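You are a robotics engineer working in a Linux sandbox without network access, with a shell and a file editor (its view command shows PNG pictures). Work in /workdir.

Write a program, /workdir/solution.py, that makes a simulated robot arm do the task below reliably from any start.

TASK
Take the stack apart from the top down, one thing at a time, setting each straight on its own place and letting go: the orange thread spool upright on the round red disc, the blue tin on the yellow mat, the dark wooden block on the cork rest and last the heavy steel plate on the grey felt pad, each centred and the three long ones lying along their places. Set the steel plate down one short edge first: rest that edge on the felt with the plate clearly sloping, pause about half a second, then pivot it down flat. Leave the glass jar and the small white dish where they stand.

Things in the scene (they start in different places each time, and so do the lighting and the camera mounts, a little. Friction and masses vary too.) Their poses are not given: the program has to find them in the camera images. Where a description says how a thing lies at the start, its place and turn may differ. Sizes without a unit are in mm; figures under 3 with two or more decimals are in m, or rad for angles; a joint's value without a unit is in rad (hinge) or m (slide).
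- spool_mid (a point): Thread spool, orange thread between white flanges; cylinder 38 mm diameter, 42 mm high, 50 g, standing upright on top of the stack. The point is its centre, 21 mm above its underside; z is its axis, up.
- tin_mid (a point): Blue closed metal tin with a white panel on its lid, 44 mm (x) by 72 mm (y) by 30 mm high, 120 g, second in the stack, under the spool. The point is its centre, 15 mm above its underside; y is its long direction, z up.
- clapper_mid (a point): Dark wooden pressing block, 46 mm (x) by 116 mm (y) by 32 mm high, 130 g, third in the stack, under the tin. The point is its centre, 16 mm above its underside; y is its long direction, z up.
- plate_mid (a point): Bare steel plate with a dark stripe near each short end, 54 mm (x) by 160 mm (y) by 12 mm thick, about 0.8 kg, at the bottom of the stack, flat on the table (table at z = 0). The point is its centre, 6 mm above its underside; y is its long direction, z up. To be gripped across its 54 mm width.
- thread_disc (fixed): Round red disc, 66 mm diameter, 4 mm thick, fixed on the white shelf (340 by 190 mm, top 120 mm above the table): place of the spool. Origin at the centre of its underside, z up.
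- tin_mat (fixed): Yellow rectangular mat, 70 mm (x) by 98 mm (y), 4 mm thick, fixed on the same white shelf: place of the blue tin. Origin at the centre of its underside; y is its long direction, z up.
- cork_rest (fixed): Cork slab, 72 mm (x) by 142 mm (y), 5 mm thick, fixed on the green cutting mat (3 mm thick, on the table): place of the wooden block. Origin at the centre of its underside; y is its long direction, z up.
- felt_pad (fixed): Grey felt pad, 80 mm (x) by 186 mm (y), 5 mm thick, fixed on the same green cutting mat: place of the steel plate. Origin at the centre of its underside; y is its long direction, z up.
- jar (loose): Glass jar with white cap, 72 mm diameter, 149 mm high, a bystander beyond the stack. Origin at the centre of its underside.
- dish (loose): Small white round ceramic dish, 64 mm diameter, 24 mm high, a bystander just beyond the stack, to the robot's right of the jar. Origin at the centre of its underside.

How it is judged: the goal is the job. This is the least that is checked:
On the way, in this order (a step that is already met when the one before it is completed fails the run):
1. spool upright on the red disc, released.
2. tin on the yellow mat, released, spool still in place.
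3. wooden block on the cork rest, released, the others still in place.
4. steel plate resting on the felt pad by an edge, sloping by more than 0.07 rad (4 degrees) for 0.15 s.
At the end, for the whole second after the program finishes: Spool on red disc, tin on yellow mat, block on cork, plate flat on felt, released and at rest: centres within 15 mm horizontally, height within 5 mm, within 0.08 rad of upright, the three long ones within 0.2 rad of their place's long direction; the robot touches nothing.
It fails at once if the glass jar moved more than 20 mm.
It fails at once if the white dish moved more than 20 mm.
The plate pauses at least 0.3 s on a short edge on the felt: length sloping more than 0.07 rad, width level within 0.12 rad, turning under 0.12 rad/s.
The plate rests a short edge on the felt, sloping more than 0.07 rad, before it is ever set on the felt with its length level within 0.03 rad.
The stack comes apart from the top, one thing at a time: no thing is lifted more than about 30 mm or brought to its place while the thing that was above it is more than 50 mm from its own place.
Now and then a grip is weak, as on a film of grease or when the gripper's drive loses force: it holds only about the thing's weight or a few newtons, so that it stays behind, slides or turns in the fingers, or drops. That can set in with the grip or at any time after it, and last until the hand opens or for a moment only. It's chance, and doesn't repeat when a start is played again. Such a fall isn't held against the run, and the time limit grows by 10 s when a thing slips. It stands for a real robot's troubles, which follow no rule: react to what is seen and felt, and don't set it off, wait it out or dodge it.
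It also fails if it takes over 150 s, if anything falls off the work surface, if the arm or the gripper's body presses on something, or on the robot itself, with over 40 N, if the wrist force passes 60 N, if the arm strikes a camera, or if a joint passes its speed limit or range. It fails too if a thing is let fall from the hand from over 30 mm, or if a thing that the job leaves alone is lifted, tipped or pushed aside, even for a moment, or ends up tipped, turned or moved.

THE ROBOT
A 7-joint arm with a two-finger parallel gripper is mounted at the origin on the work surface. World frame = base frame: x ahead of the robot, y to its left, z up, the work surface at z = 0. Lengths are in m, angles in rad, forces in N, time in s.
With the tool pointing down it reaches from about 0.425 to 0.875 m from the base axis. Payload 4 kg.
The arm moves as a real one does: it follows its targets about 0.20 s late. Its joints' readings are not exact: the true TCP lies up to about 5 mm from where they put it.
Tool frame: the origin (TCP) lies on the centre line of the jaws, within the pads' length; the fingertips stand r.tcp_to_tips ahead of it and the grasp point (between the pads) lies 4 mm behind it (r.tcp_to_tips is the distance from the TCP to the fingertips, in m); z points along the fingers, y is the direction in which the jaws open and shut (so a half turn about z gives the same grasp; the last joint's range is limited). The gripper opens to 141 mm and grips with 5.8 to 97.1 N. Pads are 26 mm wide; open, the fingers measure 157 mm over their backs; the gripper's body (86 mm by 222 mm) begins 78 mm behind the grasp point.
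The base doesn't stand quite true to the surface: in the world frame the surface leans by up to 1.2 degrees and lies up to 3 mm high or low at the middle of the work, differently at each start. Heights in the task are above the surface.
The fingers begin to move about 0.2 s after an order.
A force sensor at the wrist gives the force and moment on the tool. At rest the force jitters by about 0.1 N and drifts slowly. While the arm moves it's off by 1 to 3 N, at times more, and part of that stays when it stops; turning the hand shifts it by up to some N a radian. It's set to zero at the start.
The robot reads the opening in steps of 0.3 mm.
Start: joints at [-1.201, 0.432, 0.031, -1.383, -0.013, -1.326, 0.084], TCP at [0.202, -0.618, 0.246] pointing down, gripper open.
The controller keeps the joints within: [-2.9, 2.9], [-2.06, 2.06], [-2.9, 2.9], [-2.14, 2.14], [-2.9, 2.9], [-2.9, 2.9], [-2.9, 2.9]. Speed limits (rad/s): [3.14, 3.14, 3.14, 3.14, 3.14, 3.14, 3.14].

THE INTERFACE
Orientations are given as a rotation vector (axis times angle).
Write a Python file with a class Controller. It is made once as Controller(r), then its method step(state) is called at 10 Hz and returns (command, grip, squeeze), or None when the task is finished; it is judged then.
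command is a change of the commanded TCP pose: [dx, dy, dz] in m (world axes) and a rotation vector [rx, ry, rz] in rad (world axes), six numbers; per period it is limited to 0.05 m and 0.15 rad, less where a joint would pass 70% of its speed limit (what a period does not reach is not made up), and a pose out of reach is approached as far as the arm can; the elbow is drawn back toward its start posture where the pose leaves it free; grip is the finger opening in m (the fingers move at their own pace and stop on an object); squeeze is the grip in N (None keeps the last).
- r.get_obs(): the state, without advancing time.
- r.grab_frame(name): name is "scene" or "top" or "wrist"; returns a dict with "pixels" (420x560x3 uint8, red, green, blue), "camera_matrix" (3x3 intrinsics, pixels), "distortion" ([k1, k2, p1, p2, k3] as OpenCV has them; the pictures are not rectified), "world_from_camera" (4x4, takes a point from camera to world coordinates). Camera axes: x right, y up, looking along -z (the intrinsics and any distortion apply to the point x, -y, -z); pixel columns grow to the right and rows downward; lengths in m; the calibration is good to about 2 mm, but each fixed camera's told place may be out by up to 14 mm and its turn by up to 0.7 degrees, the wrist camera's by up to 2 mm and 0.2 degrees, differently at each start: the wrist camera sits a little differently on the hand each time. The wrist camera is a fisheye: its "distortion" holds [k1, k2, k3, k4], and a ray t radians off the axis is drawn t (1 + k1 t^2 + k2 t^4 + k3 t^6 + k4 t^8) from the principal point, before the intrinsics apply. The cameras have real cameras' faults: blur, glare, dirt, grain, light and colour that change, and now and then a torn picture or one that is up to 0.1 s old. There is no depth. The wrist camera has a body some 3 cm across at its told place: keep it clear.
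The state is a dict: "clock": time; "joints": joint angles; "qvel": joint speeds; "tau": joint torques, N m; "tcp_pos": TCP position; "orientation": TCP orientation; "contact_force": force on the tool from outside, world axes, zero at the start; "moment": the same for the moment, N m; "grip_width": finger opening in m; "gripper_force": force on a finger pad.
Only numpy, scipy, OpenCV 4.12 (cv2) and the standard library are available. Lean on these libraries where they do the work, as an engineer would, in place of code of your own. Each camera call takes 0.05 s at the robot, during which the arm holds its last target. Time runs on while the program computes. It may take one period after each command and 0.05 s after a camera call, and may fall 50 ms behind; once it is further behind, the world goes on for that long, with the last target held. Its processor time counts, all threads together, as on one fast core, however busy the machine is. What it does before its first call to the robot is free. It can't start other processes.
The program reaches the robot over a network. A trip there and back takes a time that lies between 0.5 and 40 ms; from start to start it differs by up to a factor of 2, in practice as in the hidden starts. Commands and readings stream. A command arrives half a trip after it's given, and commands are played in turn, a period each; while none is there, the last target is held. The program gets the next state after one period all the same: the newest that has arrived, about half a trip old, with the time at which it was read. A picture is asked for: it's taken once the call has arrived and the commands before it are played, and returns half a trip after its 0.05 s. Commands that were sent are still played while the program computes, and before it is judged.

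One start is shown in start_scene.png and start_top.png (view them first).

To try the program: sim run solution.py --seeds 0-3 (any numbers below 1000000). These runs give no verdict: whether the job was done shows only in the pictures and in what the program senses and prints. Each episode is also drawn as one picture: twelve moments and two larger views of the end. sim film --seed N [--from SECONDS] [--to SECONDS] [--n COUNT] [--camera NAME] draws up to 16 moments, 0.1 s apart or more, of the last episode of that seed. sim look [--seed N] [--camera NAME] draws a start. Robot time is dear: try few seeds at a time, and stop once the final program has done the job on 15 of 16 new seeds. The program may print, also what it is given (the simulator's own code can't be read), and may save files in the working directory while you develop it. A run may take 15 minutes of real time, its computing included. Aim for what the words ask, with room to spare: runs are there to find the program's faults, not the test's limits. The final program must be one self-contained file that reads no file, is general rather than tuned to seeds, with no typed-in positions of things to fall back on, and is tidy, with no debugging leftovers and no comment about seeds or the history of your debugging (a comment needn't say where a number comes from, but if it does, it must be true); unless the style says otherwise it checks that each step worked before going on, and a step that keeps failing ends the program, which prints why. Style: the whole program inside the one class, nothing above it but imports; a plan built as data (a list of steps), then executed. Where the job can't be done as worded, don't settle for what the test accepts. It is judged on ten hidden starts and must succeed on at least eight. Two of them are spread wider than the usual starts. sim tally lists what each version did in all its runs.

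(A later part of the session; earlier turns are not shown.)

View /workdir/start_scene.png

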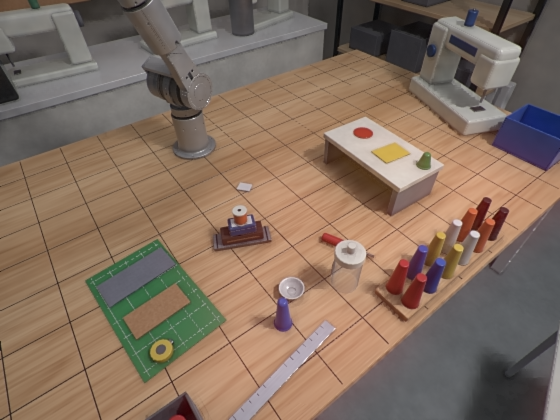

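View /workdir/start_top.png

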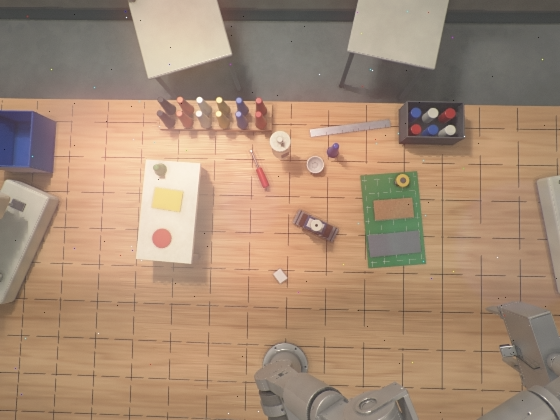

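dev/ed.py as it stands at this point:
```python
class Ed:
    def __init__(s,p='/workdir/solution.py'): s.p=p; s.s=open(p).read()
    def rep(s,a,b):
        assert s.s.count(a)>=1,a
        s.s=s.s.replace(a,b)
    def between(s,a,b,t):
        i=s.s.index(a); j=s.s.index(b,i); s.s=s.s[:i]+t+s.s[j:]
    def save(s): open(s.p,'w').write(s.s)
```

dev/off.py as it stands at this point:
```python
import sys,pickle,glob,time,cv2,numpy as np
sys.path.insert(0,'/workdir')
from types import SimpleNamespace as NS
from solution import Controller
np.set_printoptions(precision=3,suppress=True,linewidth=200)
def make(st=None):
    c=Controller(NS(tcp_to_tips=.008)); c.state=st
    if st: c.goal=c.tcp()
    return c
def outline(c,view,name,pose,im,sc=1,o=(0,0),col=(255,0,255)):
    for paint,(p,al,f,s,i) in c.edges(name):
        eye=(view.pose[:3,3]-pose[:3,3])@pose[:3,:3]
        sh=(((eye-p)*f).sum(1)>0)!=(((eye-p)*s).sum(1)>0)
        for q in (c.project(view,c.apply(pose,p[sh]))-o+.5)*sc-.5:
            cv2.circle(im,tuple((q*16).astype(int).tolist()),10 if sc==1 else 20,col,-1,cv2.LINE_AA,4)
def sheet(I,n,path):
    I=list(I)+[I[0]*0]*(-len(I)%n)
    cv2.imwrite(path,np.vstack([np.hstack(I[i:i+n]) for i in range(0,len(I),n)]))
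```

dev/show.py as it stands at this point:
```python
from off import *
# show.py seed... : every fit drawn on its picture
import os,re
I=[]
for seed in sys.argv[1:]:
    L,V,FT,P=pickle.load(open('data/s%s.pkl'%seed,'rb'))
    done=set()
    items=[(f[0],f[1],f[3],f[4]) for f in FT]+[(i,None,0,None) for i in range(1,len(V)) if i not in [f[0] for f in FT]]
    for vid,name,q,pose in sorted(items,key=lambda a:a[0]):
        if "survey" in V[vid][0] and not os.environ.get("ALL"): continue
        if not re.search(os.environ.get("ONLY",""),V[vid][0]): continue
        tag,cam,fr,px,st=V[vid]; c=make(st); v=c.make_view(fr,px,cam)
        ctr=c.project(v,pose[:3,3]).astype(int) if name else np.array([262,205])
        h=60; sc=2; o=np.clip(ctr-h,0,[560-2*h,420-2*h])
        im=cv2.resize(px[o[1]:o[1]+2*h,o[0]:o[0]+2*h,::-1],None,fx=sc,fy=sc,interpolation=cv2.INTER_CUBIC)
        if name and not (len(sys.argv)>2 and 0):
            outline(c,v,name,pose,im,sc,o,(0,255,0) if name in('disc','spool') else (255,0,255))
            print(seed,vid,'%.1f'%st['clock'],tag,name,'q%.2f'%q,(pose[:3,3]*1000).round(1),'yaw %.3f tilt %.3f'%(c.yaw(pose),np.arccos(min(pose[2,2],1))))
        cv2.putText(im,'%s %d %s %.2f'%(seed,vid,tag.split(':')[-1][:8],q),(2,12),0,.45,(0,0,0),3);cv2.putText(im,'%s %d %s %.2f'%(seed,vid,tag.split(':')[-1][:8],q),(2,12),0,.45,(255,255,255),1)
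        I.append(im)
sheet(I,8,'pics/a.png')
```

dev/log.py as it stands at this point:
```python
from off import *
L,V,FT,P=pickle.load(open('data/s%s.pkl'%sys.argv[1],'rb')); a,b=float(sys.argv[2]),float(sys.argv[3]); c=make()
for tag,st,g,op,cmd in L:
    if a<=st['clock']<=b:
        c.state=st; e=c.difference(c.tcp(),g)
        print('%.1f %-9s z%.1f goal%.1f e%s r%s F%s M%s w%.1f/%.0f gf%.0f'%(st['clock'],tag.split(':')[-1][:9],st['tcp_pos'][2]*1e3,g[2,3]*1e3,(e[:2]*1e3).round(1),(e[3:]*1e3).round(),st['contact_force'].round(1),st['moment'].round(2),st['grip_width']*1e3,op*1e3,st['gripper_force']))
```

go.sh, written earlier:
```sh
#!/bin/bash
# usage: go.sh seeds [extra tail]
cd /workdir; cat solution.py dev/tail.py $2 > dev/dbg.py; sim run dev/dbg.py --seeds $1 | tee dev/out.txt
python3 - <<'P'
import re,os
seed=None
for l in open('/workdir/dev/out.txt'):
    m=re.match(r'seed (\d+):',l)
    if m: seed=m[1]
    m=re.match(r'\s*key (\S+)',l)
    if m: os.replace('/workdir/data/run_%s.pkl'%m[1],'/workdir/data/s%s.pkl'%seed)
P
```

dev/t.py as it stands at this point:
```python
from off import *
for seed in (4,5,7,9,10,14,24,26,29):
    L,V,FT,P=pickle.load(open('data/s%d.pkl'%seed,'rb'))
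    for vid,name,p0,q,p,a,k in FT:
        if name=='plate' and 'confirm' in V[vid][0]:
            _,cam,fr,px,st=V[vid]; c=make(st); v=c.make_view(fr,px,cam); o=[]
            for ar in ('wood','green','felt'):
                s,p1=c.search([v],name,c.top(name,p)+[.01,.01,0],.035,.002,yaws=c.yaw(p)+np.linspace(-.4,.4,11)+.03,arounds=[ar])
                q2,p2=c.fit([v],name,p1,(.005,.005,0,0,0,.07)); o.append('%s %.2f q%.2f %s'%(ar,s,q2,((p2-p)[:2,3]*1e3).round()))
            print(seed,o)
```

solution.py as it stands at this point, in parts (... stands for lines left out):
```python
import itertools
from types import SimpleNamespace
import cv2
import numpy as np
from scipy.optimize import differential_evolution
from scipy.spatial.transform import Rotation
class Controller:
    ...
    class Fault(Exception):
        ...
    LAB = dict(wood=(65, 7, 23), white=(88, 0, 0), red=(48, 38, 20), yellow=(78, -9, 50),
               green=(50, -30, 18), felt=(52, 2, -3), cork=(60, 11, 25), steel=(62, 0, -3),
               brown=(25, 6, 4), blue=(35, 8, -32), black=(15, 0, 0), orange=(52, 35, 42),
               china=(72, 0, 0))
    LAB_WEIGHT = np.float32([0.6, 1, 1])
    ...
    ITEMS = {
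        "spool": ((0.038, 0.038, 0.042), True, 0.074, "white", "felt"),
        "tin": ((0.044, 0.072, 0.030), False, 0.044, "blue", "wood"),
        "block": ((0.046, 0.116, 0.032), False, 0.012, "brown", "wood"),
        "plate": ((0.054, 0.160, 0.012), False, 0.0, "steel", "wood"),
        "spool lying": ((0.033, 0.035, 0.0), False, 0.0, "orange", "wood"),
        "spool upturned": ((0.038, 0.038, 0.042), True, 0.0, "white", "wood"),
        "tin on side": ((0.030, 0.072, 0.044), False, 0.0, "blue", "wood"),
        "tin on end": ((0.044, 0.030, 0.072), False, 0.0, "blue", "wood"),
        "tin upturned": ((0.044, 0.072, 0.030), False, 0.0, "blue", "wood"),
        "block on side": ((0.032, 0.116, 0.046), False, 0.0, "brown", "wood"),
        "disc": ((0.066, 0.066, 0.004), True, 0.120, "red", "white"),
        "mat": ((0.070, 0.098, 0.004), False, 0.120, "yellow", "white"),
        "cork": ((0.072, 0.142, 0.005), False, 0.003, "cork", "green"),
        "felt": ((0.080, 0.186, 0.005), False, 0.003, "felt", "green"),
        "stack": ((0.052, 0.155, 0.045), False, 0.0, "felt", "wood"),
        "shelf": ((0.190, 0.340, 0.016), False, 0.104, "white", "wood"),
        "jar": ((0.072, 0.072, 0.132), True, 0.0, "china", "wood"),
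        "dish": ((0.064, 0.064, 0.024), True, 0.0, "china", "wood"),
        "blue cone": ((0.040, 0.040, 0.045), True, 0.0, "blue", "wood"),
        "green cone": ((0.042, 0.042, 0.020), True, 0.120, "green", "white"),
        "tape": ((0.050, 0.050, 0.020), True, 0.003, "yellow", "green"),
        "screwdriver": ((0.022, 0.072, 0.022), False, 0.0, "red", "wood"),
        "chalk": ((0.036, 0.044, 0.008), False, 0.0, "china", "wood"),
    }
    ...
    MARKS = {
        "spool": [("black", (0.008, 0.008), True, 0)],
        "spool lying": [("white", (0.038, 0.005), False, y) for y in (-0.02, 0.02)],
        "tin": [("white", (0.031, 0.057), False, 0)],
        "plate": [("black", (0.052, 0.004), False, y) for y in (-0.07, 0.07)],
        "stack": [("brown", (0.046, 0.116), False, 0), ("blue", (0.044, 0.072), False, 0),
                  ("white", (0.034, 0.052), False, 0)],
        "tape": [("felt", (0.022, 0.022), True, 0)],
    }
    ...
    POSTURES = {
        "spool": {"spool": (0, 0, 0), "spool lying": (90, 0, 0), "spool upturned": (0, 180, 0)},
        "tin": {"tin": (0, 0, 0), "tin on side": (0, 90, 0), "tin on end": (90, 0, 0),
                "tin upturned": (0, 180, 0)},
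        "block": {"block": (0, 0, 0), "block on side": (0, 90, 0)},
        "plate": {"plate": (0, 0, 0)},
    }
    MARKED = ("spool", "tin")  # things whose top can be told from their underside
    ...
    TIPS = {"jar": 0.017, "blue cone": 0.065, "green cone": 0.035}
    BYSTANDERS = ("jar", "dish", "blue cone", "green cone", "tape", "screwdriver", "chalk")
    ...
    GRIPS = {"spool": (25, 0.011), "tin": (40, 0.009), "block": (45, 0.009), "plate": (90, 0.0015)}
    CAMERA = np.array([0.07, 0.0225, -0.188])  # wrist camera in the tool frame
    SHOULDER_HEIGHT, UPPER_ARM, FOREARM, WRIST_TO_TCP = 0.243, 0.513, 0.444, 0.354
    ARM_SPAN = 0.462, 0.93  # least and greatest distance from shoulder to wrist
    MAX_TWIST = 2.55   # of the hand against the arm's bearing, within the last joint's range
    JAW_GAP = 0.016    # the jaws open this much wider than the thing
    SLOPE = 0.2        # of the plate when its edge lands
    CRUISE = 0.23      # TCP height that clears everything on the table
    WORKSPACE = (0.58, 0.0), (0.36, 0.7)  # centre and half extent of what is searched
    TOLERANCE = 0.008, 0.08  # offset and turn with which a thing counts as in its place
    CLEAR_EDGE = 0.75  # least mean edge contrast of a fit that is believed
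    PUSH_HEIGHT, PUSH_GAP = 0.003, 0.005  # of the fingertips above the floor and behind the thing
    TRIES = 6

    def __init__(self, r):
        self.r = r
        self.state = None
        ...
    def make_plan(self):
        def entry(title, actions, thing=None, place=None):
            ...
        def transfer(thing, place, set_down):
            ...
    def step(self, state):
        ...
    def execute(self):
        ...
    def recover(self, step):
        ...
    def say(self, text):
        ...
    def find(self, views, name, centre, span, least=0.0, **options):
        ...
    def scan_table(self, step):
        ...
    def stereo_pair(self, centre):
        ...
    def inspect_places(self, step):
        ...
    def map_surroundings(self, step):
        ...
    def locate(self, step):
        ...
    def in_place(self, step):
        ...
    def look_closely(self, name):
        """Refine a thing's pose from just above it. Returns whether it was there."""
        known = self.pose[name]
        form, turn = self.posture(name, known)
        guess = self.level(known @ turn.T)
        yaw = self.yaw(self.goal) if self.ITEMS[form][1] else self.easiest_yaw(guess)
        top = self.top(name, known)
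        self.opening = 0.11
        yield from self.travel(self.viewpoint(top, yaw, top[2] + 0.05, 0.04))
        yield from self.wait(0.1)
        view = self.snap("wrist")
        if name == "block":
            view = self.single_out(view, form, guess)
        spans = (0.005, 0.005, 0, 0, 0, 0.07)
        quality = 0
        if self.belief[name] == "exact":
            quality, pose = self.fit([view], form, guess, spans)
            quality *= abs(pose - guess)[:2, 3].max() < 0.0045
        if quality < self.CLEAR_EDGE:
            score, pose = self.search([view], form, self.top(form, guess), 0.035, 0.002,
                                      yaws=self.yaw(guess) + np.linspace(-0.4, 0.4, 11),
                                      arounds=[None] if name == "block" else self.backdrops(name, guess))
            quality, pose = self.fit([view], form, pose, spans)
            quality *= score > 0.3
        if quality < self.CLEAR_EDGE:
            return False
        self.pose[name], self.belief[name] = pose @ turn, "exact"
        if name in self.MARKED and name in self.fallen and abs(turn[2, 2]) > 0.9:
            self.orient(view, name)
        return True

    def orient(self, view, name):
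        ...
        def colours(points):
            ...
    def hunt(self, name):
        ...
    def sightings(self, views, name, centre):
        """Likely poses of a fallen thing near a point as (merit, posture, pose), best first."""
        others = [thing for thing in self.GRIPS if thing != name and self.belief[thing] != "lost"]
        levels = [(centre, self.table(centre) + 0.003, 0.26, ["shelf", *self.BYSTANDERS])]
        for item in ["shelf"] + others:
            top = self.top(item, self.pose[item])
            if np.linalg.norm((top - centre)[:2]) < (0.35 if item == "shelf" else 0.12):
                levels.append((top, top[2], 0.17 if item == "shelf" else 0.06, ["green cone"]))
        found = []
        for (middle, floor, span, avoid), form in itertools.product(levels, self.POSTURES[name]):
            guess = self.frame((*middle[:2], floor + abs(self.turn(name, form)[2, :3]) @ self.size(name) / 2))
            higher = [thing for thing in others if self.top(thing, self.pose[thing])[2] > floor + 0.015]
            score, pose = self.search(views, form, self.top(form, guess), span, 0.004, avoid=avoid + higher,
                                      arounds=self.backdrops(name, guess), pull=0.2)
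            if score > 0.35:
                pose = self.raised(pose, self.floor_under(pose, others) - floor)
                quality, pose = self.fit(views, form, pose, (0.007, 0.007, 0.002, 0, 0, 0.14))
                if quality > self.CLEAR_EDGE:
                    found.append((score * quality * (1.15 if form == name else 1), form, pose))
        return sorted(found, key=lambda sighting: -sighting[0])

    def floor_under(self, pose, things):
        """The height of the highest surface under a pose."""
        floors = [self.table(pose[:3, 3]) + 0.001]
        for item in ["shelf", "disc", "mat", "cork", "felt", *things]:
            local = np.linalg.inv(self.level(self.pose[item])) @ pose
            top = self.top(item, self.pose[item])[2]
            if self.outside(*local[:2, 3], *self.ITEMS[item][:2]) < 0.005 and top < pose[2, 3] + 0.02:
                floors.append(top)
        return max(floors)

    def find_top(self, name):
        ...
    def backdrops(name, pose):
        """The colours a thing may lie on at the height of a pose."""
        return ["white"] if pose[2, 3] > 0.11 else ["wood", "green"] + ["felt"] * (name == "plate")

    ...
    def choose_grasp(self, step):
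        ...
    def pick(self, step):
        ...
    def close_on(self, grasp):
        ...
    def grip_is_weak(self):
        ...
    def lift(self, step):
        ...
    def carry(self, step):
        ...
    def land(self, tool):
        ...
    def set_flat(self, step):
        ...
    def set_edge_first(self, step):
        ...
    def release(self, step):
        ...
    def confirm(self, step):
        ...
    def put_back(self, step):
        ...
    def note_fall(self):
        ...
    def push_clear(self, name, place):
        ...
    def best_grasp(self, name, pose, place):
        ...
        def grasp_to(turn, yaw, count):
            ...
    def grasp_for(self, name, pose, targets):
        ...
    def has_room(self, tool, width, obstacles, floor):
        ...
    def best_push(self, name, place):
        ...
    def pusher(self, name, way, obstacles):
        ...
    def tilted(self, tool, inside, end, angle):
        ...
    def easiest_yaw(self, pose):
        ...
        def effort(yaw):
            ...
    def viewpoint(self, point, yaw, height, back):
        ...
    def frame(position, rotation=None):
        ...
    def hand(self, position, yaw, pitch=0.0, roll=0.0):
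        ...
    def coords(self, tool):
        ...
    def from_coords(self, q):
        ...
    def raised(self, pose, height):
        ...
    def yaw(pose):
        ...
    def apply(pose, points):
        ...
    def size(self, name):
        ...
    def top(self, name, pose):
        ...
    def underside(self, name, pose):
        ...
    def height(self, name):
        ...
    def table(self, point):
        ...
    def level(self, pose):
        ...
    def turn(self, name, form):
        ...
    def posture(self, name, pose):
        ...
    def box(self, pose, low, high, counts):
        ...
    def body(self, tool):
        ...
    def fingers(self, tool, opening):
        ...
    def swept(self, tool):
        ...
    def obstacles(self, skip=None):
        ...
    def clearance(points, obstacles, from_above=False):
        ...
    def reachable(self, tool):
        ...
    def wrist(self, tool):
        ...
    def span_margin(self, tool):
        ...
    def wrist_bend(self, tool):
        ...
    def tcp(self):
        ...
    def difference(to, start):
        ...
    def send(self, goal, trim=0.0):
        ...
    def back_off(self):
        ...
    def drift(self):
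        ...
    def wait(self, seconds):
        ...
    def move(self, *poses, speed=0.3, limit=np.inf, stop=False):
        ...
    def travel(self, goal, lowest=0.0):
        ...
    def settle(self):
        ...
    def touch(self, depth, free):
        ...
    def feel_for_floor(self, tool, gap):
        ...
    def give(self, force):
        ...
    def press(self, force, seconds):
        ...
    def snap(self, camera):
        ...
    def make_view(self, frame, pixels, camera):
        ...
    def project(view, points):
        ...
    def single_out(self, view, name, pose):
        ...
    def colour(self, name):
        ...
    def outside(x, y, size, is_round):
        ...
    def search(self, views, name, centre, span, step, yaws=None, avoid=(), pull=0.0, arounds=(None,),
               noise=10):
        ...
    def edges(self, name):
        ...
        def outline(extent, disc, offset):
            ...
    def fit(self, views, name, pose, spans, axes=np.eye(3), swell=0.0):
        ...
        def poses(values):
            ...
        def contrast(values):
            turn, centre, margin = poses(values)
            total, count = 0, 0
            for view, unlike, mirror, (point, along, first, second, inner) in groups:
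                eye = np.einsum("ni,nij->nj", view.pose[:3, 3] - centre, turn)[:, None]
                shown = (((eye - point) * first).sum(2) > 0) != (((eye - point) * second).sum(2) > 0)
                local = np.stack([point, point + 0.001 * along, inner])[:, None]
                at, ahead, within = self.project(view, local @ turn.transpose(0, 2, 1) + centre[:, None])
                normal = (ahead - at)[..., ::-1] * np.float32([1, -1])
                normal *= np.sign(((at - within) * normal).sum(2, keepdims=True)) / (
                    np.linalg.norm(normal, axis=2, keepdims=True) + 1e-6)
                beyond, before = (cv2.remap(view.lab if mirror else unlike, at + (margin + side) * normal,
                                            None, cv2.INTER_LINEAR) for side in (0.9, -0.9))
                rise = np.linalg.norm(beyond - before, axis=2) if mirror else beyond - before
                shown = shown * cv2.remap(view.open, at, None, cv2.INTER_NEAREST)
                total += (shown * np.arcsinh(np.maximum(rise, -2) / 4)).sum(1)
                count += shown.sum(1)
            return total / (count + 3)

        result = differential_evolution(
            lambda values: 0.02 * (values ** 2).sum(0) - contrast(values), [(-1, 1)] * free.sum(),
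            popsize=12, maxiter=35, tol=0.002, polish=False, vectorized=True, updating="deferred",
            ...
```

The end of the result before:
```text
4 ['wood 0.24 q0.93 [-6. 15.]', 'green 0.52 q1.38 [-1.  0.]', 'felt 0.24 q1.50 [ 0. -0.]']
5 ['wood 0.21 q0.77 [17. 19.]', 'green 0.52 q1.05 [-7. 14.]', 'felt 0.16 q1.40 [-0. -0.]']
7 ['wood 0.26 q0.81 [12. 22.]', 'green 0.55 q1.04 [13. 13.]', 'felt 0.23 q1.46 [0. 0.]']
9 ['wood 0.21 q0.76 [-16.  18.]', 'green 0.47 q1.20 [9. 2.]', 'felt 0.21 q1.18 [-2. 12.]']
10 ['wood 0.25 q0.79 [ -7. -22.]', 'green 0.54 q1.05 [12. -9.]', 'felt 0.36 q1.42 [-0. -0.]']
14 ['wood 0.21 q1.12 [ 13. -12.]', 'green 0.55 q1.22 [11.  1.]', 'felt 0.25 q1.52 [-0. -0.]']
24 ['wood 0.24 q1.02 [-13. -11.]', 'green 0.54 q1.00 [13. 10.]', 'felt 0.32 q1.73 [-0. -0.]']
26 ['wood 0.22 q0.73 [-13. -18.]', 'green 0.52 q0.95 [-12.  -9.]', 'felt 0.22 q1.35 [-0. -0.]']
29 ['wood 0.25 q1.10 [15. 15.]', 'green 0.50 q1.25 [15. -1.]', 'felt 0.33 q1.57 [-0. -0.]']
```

```bash
cd /workdir; python3 - <<'E'
import sys; sys.path.insert(0,'dev')
from ed import Ed
e=Ed()
e.rep('''        return ["white"] if pose[2, 3] > 0.11 else ["wood", "green"] + ["felt"] * (name == "plate")''','''        return ["white"] if pose[2, 3] > 0.11 else ["wood", "green"]''')
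e.rep("backdrops(name, ","backdrops(")
e.rep("            popsize=12, maxiter=35,","            popsize=70 if spans[0] > 0.02 else 12, maxiter=35,")
e.save()
E
cat > dev/t.py <<'E'
from off import *
rng=np.random.default_rng(1)
for seed in (4,5,7,9,10,14,24,26,29):
    L,V,FT,P=pickle.load(open('data/s%d.pkl'%seed,'rb'))
    for vid,name,p0,q,p,a,k in FT:
        if name=='plate' and 'confirm' in V[vid][0]:
            _,cam,fr,px,st=V[vid]; c=make(st); v=c.make_view(fr,px,cam); o=[]
            for i in range(5):
                p1=c.frame(p[:3,3]+np.r_[rng.uniform(-.02,.02,2),0],__import__('solution').Rotation.from_euler('z',c.yaw(p)+rng.uniform(-.2,.2)))
                t=time.time();q2,p2=c.fit([v],name,p1,(.025,.025,0,0,0,.25)); o.append('q%.2f %s'%(q2,((p2-p)[:2,3]*1e3).round()))
            print(seed,o,round(time.time()-t,2))
E
python3 dev/t.py
```

```text
4 ['q1.50 [0. 0.]', 'q1.50 [ 0. -0.]', 'q1.50 [ 0. -0.]', 'q1.50 [-0.  0.]', 'q1.50 [ 0. -0.]'] 0.2
5 ['q1.40 [-0. -0.]', 'q1.40 [-0. -0.]', 'q1.40 [0. 0.]', 'q1.40 [0. 0.]', 'q1.40 [0. 0.]'] 0.2
7 ['q1.46 [0. 0.]', 'q1.46 [0. 0.]', 'q1.46 [0. 0.]', 'q1.46 [0. 0.]', 'q1.46 [0. 0.]'] 0.19
9 ['q1.42 [0. 0.]', 'q1.42 [-0.  0.]', 'q1.42 [-0.  0.]', 'q1.42 [0. 0.]', 'q1.42 [-0.  0.]'] 0.21
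10 ['q1.42 [-0.  0.]', 'q1.42 [0. 0.]', 'q1.42 [-0.  0.]', 'q1.42 [0. 0.]', 'q1.42 [ 0. -0.]'] 0.2
14 ['q1.52 [-0. -0.]', 'q1.52 [-0. -0.]', 'q1.52 [ 0. -0.]', 'q1.52 [ 0. -0.]', 'q1.52 [-0. -0.]'] 0.21
24 ['q1.73 [-0. -0.]', 'q1.73 [-0. -0.]', 'q1.73 [-0. -0.]', 'q1.73 [-0. -0.]', 'q1.73 [-0.  0.]'] 0.19
26 ['q1.35 [-0. -0.]', 'q1.35 [-0. -0.]', 'q1.35 [-0.  0.]', 'q1.35 [ 0. -0.]', 'q1.35 [-0. -0.]'] 0.17
29 ['q1.57 [0. 0.]', 'q1.57 [ 0. -0.]', 'q1.57 [0. 0.]', 'q1.57 [0. 0.]', 'q1.57 [0. 0.]'] 0.19
```

```bash
cd /workdir; python3 - <<'E'
import sys; sys.path.insert(0,'dev')
from ed import Ed
e=Ed()
e.rep("            quality, pose = self.fit([view], form, pose, spans)\n","            quality, pose = self.fit([view], form, pose, self.leeway(name, pose, spans))\n")
e.rep("self.fit(views, form, pose, (0.007, 0.007, 0.002, 0, 0, 0.14))","self.fit(views, form, pose, self.leeway(name, pose, (0.007, 0.007, 0.002, 0, 0, 0.14)))")
e.rep('''    def floor_under(''','''    def leeway(self, name, pose, spans):
        """How far to fit around a search's result; steel on grey felt misleads the search."""
        on_felt = name == "plate" and np.linalg.norm((pose - self.pose["felt"])[:2, 3]) < 0.08
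        return (0.028, 0.028, 0, 0, 0, 0.3) if on_felt else spans

    def floor_under(''')
e.rep("CLEAR_EDGE = 0.75","CLEAR_EDGE = 0.7 ")
e.save()
E
sed "s/DROP = .*/DROP = {'tin':1.1,'plate':1.2}/" dev/drop.py > dev/drop2.py; sed "s/DROP = .*/DROP = {'spool':1.1,'block':1.1}/" dev/drop.py > dev/drop3.py; dev/go.sh 11 dev/drop2.py; dev/go.sh 12 dev/drop3.py;  python3 dev/show.py 11 12 >/dev/null
```

View /workdir/pics/a.png

```text
seed 11: ran (94.73 s, 3.81 s of it while the program computed)
  peaks (forces smoothed over 0.04 s; joint_speed as a share of its limit): {'wrist_N': 40.46, 'joint_speed': 0.37}
  printed:
    [ 13.7 s] survey: done
    [ 26.5 s]   offset [ 1.2 -1.2 29. ] yaw 0.502 q 1.87
    [ 26.5 s] spool onto disc: done
    [ 34.9 s] FORCED DROP
    [ 40.4 s]   offset [-3.6  2.6 38.2] yaw -0.003 q 1.55
    [ 40.4 s] tin onto mat: done
    [ 55.6 s]   offset [-0.6 -1.5 23.2] yaw -0.006 q 1.11
    [ 55.6 s] block onto cork: done
    [ 66.8 s] FORCED DROP
    [ 67.5 s] plate onto felt: it slipped out of the hand
    [ 69.4 s]   offset [-1.7 -0.5 23.2] yaw 0.002 q 0.85
    [ 69.4 s] block onto cork: done
    [ 78.2 s] found the plate
    [ 78.2 s]   offset [  5.1 -19.2   8.5] yaw 0.005 q 1.51
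    [ 93.2 s]   offset [ 2.3  0.5 10.4] yaw -0.006 q 1.50
    [ 93.2 s] plate onto felt: done
    key 43848_440
seed 11 drawn, picture: /workdir/pics/film_27_11.png
1 run
seed 12: ran (114.92 s, 4.75 s of it while the program computed)
  peaks (forces smoothed over 0.04 s; joint_speed as a share of its limit): {'wrist_N': 51.48, 'joint_speed': 0.38}
  printed:
    [ 13.7 s] survey: done
    [ 22.1 s] FORCED DROP
    [ 22.8 s] spool onto disc: it slipped out of the hand
    [ 32.0 s] orient [-0.87 -0.49 -0.  ]
    [ 32.0 s] found the spool lying
    [ 39.9 s]   grasp pitch -0.78 shift 0.000 width 0.038
    [ 50.6 s]   offset [ 1.4  0.3 26.8] yaw -0.864 q 2.30
    [ 50.6 s] spool onto disc: done
    [ 65.8 s]   offset [-0.9 -1.  19. ] yaw -0.001 q 2.59
    [ 65.8 s] tin onto mat: done
    [ 73.1 s] weak grip on the block: gripping again
    [ 75.9 s] FORCED DROP
    [ 76.6 s] block onto cork: it slipped out of the hand
    [ 85.0 s] found the block
    [ 85.0 s]   offset [-14.4  -3.8  20.2] yaw -0.076 q 1.58
    [ 95.6 s]   offset [ 0.3 -0.4 20. ] yaw -0.007 q 1.66
    [ 95.6 s] block onto cork: done
    [113.4 s]   offset [ 0.4  0.1 12.4] yaw -0.012 q 1.62
    [113.4 s] plate onto felt: done
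    key 44361_2577
seed 12 drawn, picture: /workdir/pics/film_28_12.png
1 run
```

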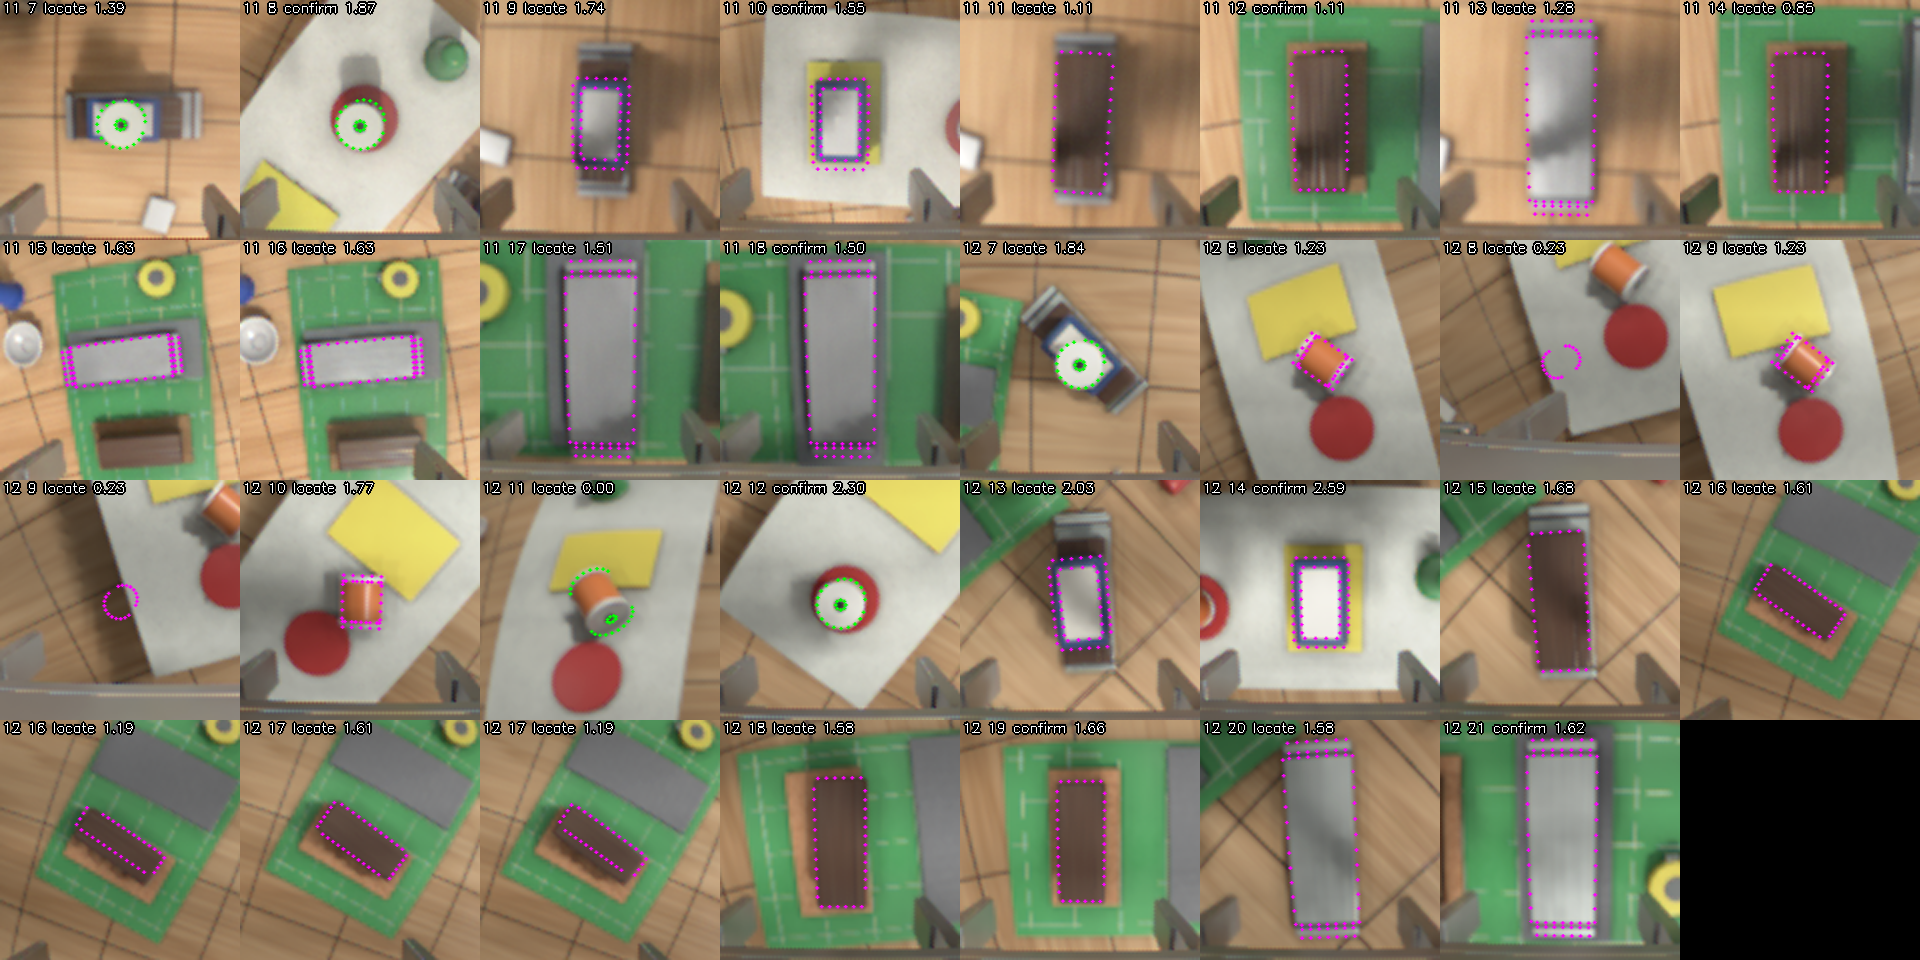

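```bash
cd /workdir; cat > dev/pk.py <<'E'
from off import *
for s in sys.argv[1:]:
    L=pickle.load(open('data/s%s.pkl'%s,'rb'))[0]; print(s,[(round(l[1]['clock'],1),l[0].split(':')[-1],round(np.linalg.norm(l[1]['contact_force']))) for l in L if np.linalg.norm(l[1]['contact_force'])>20])
E
python3 dev/pk.py 11 12; python3 dev/log.py 11 34.8 38.5 | cut -c1-150;  python3 dev/log.py 12 22 23.6 | cut -c1-150; python3 dev/log.py 12 75.8 77.4 | cut -c1-150
```

```text
11 [(36.6, 'carry', 21), (36.7, 'set_flat', 22), (36.8, 'set_flat', 23), (36.9, 'set_flat', 25), (37.0, 'set_flat', 33), (37.1, 'set_flat', 42), (37.2, 'set_flat', 31), (37.7, 'set_flat', 21), (37.8, 'set_flat', 25), (37.9, 'set_flat', 28), (38.0, 'set_flat', 24), (38.1, 'set_flat', 21)]
12 [(22.7, 'carry', 37), (22.8, 'carry', 54), (76.6, 'carry', 23), (76.7, 'carry', 26), (76.8, 'carry', 23)]
34.8 carry     z150.9 goal148.9 e[ 44.3 -69.9] r[ 3. -5. 55.] F[ 2.8  4.8 -1.8] M[ 0.04  0.02 -0.02] w43.7/0 gf40
34.9 carry     z151.0 goal149.0 e[ 39.9 -56.2] r[ 3. -5. 46.] F[ 3.4  1.6 -1. ] M[ 0.04  0.03 -0.02] w43.7/0 gf40
35.0 carry     z151.1 goal149.0 e[ 30.4 -38.3] r[ 3. -4. 35.] F[ 2.5  3.2 -0.9] M[ 0.03  0.03 -0.02] w43.7/0 gf40
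35.1 carry     z151.2 goal149.0 e[ 18.  -19.3] r[ 4. -4. 24.] F[ 1.4  4.6 -0.3] M[ 0.11  0.09 -0.02] w43.7/0 gf40
35.2 carry     z151.4 goal149.0 e[ 9.5 -7.4] r[ 4. -4. 13.] F[ 0.6  5.9 -0.6] M[ 0.09  0.08 -0.02] w49.7/0 gf0
35.3 carry     z151.2 goal149.0 e[ 4.3 -1.2] r[ 4. -4.  8.] F[ 0.8  3.1 -0.3] M[ 0.05  0.07 -0.02] w55.3/0 gf0
35.4 carry     z150.6 goal149.0 e[1.5 1.1] r[ 3. -3.  7.] F[ 1.1  3.3 -0.8] M[ 0.01 -0.05 -0.01] w50.3/0 gf0
35.5 carry     z150.4 goal149.0 e[0.4 1.5] r[ 2. -2.  6.] F[1.3 3.5 0.8] M[ 0.1   0.04 -0.03] w43.0/0 gf40
35.6 carry     z150.4 goal149.0 e[0.4 0.9] r[ 1. -3.  5.] F[0.8 3.7 0.6] M[ 0.1   0.08 -0.03] w43.0/0 gf40
35.7 carry     z150.4 goal149.0 e[0.4 0.2] r[ 1. -3.  3.] F[1.  4.  0.4] M[ 0.08  0.05 -0.02] w43.0/0 gf40
35.8 carry     z150.4 goal149.0 e[ 0.6 -0.6] r[ 1. -2. -0.] F[0.9 3.4 2.4] M[ 0.11  0.11 -0.02] w43.0/0 gf40
35.9 carry     z150.4 goal149.0 e[ 0.7 -0.7] r[ 1. -2. -0.] F[1.3 4.1 9.5] M[ 0.22  0.01 -0.05] w43.0/0 gf40
36.0 carry     z150.3 goal149.0 e[ 0.6 -0.8] r[ 1. -2. -0.] F[ 1.3  3.9 12.4] M[ 0.19  0.03 -0.07] w43.0/0 gf40
36.1 carry     z150.3 goal149.0 e[ 0.6 -0.7] r[ 1. -2. -0.] F[ 0.7  3.2 14.4] M[ 0.07  0.11 -0.05] w43.0/0 gf40
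36.2 carry     z150.3 goal149.0 e[ 0.6 -0.7] r[ 0. -2. -0.] F[ 0.6  3.2 15.6] M[ 0.06  0.09 -0.04] w43.0/0 gf40
36.3 carry     z150.3 goal149.0 e[ 0.6 -0.7] r[-0. -1. -0.] F[ 0.6  3.3 16.7] M[ 0.03  0.05 -0.03] w43.0/0 gf40
36.4 carry     z150.3 goal149.0 e[ 0.6 -0.7] r[-1. -1. -1.] F[ 0.6  3.1 17.9] M[ 0.03  0.03 -0.03] w43.0/0 gf40
36.5 carry     z150.2 goal149.0 e[ 0.6 -0.7] r[-1. -0. -1.] F[ 0.7  3.3 19.2] M[ 0.02  0.02 -0.02] w43.0/0 gf40
36.6 carry     z150.2 goal149.0 e[ 0.7 -0.7] r[-1.  0. -1.] F[ 0.5  3.1 20.3] M[ 0.02  0.02 -0.01] w43.0/0 gf40
36.7 set_flat  z150.2 goal148.2 e[ 0.6 -0.7] r[-1.  0. -0.] F[ 0.4  3.3 21.5] M[ 0.03  0.04 -0.04] w43.0/0 gf40
36.8 set_flat  z150.2 goal146.2 e[ 0.6 -0.7] r[-2. -0. -0.] F[ 0.4  3.  22.6] M[ 0.07  0.07 -0.06] w43.0/0 gf40
36.9 set_flat  z150.2 goal143.4 e[ 0.6 -0.7] r[-3. -0.  0.] F[ 0.2  3.2 25. ] M[ 0.09  0.13 -0.08] w43.0/0 gf40
37.0 set_flat  z150.1 goal152.1 e[0. 0.] r[0. 0. 0.] F[-2.5  1.9 33.2] M[-0.2   0.78 -0.19] w43.0/0 gf40
37.1 set_flat  z150.0 goal152.1 e[0. 0.] r[-1. -1.  1.] F[-4.8  1.3 41.7] M[-0.41  1.45 -0.15] w43.0/0 gf40
37.2 set_flat  z150.1 goal152.1 e[0. 0.] r[-1. -1.  1.] F[-2.8  1.2 30.5] M[-0.42  0.96 -0.09] w43.0/0 gf40
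37.3 set_flat  z150.2 goal151.1 e[0. 0.] r[-2. -0.  1.] F[ 0.5  3.1 19.2] M[-0.12  0.01 -0.09] w43.0/0 gf40
37.4 set_flat  z150.2 goal150.1 e[ 0.1 -0. ] r[1. 2. 0.] F[-0.7  4.8 16.1] M[ 0.39  0.28 -0.03] w43.0/0 gf40
37.5 set_flat  z150.2 goal149.1 e[0.1 0. ] r[1. 1. 1.] F[ 0.3  3.4 14. ] M[ 0.07 -0.01 -0.02] w43.0/0 gf40
37.6 set_flat  z150.2 goal148.1 e[0.1 0. ] r[1. 1. 0.] F[ 0.7  3.6 17.2] M[ 0.05 -0.02 -0.03] w43.0/0 gf40
37.7 set_flat  z150.2 goal147.1 e[0.1 0. ] r[0. 1. 0.] F[ 0.3  3.5 20.9] M[ 0.07  0.06 -0.03] w43.0/0 gf40
37.8 set_flat  z150.1 goal150.1 e[0. 0.] r[-1.  1.  0.] F[ 0.3  3.7 24.4] M[ 0.12  0.12 -0.02] w43.0/0 gf40
37.9 set_flat  z150.1 goal150.4 e[0. 0.] r[-3. -0.  2.] F[-0.4  3.  27.9] M[-0.02  0.38 -0.15] w43.0/0 gf40
38.0 set_flat  z150.1 goal150.5 e[0. 0.] r[-3. -1.  2.] F[-0.   3.1 24.1] M[ 0.01  0.26 -0.09] w43.0/0 gf40
38.1 set_flat  z150.1 goal150.3 e[0. 0.] r[-2. -0.  1.] F[ 0.5  3.5 20.6] M[ 0.09  0.07 -0.01] w43.0/0 gf40
38.2 set_flat  z150.2 goal150.1 e[0.1 0. ] r[-1.  0.  1.] F[ 0.6  3.4 19.1] M[ 0.04  0.01 -0.01] w43.0/0 gf40
38.3 release   z150.2 goal150.1 e[0.1 0. ] r[-0.  1.  1.] F[ 0.7  3.5 18.5] M[ 0.05 -0.01 -0.02] w43.0/60 gf40
38.4 release   z150.2 goal150.1 e[0.1 0. ] r[0. 0. 1.] F[ 0.7  3.5 18. ] M[ 0.05 -0.01 -0.02] w43.0/60 gf40
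22.0 carry     z159.4 goal158.7 e[52.6 71.7] r[ -2.  -5. 189.] F[ 1.7 -1.3  0.6] M[-0.05 -0.   -0.04] w37.4/0 gf25
22.1 carry     z160.2 goal159.1 e[54.  64.8] r[ -3.  -6. 179.] F[-0.2  0.3 -1.3] M[ 0.02 -0.01 -0.03] w37.4/0 gf25
22.2 carry     z161.0 goal159.6 e[53.6 57. ] r[ -3.  -6. 167.] F[ 0.9 -0.5  0.3] M[-0.01 -0.   -0.01] w37.4/0 gf25
22.3 carry     z161.8 goal160.0 e[51.4 48.6] r[ -4.  -7. 152.] F[-0.4 -2.   0.3] M[-0.01  0.01 -0.01] w37.4/0 gf25
22.4 carry     z162.6 goal160.3 e[47.4 40. ] r[ -5.  -7. 134.] F[-0.  -0.9  0.2] M[-0.01  0.03 -0.02] w43.4/0 gf0
22.5 carry     z163.3 goal160.5 e[41.6 31.2] r[ -6.  -7. 113.] F[-0.4 -0.2 -2.1] M[ 0.04 -0.02 -0.02] w49.3/0 gf0
22.6 carry     z163.7 goal160.7 e[34.4 22.8] r[-5. -9. 89.] F[ 0.4  3.3 15. ] M[ 1.85 -2.74  0.37] w44.4/0 gf10
22.7 carry     z166.1 goal160.8 e[39.3 21. ] r[ -1. -28.  72.] F[22.4 17.3 23.3] M[ 4.51 -6.41  0.28] w36.7/0 gf27
22.8 carry     z173.2 goal164.9 e[37.5  7.6] r[-14. -43.  49.] F[20.4  8.1 49.8] M[ 2.13 -5.34  0.18] w20.5/0 gf20
22.9 carry     z168.9 goal174.8 e[12.5 -2.8] r[-17. -14.  20.] F[-4.  -2.3 15. ] M[-0.38 -0.73  0.  ] w6.3/0 gf33
23.0 carry     z168.8 goal186.7 e[ 3.1 -4.9] r[-10.  -7.   4.] F[-0.3  0.2 14.9] M[-0.13  0.13  0.01] w0.7/0 gf7
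23.1 carry     z169.6 goal196.6 e[-1.7 -4.4] r[ -3.  -4. -13.] F[-0.5  0.4  0.5] M[ 0.03 -0.03 -0.01] w0.3/0 gf0
23.2 carry     z174.6 goal200.8 e[-4.1 -1.4] r[  3.   1. -11.] F[-1.   1.3  0.4] M[ 0.04  0.03 -0.02] w0.3/0 gf0
23.3 locate    z183.8 goal204.8 e[-3.9  0.1] r[ 5.  3. -7.] F[0.  0.4 1.6] M[ 0.04 -0.01  0.01] w0.3/140 gf0
23.4 locate    z192.0 goal213.9 e[-1.6 -1. ] r[ 0. -1. -3.] F[-0.9  1.4  0.2] M[ 0.02  0.01 -0.01] w0.3/140 gf0
23.5 locate    z198.2 goal223.7 e[-0.8 -0.7] r[-0. -1. -1.] F[ 0.2  0.2 -0.8] M[ 0.02 -0.01  0.  ] w0.3/140 gf0
75.8 carry     z57.0 goal56.6 e[ 59.8 -51.9] r[   1.    1. -157.] F[ 2.9 -1.2 -0.5] M[ 0.07  0.1  -0.04] w45.7/0 gf45
75.9 carry     z57.0 goal56.6 e[ 51.7 -40.6] r[   1.    1. -132.] F[ 1.3  0.7 -1.4] M[ 0.08  0.12 -0.05] w45.7/0 gf45
76.0 carry     z57.0 goal55.3 e[ 39.  -27.7] r[  1.   1. -97.] F[ 2.4  0.7 -1.2] M[ 0.05  0.14 -0.04] w45.7/0 gf45
76.1 carry     z57.0 goal48.5 e[ 22.3 -13.2] r[  1.   0. -50.] F[-1.3  3.7 -0.2] M[ 0.28  0.35 -0.02] w45.7/0 gf45
76.2 carry     z56.7 goal40.5 e[10.3 -4.4] r[  1.  -0. -21.] F[ 1.  -1.2  1.5] M[ 0.07  0.17 -0.04] w51.6/0 gf0
76.3 carry     z55.4 goal36.6 e[3.  0.7] r[ 3. -2. -3.] F[1.2 0.7 0.8] M[ 0.06  0.16 -0.03] w57.3/0 gf0
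76.4 carry     z50.4 goal36.6 e[-0.2  2.6] r[ 3. -2.  4.] F[1.4 0.1 0.5] M[ 0.07  0.14 -0.05] w52.3/0 gf0
76.5 carry     z44.1 goal36.6 e[-1.1  2. ] r[ 2. -1.  4.] F[ 3.  -0.2  0.2] M[ 0.04  0.13 -0.05] w39.1/0 gf0
76.6 carry     z41.4 goal40.7 e[2.5 0.7] r[ 1. -8.  3.] F[ 3.7 -0.8 22.3] M[-0.6  -0.58 -0.08] w25.2/0 gf11
76.7 carry     z41.5 goal50.7 e[ 7.4 -0.6] r[  6. -13.   0.] F[ 2.1  2.2 26.3] M[ 0.41  0.23 -0.04] w11.3/0 gf13
76.8 carry     z41.5 goal62.5 e[ 5.6 -0.2] r[  4. -11.   4.] F[ 3.1 -0.4 22.5] M[-0.25 -0.14 -0.04] w1.7/0 gf11
76.9 carry     z41.9 goal72.4 e[ 2.  -1.3] r[ 2. -3. -3.] F[ 0.4 -0.5 -1.6] M[ 0.09  0.2  -0.05] w0.3/0 gf0
77.0 carry     z47.9 goal76.6 e[-2.1 -4.7] r[-7.  7. -3.] F[ 2.5 -0.8 -0.2] M[-0.04  0.1  -0.04] w0.3/0 gf0
77.1 locate    z58.2 goal81.1 e[-1.5 -2.7] r[-3.  4. -3.] F[3.  0.2 1.1] M[ 0.02  0.09 -0.04] w0.3/140 gf0
77.2 locate    z67.0 goal93.5 e[-0.8 -0.8] r[ 0.  2. -2.] F[ 2.  -0.1  0.4] M[ 0.04  0.08 -0.04] w0.3/140 gf0
77.3 locate    z73.7 goal111.6 e[-0.5 -0.1] r[ 1.  0. -2.] F[ 2.   0.4 -0.2] M[ 0.03  0.09 -0.05] w0.3/140 gf0
```

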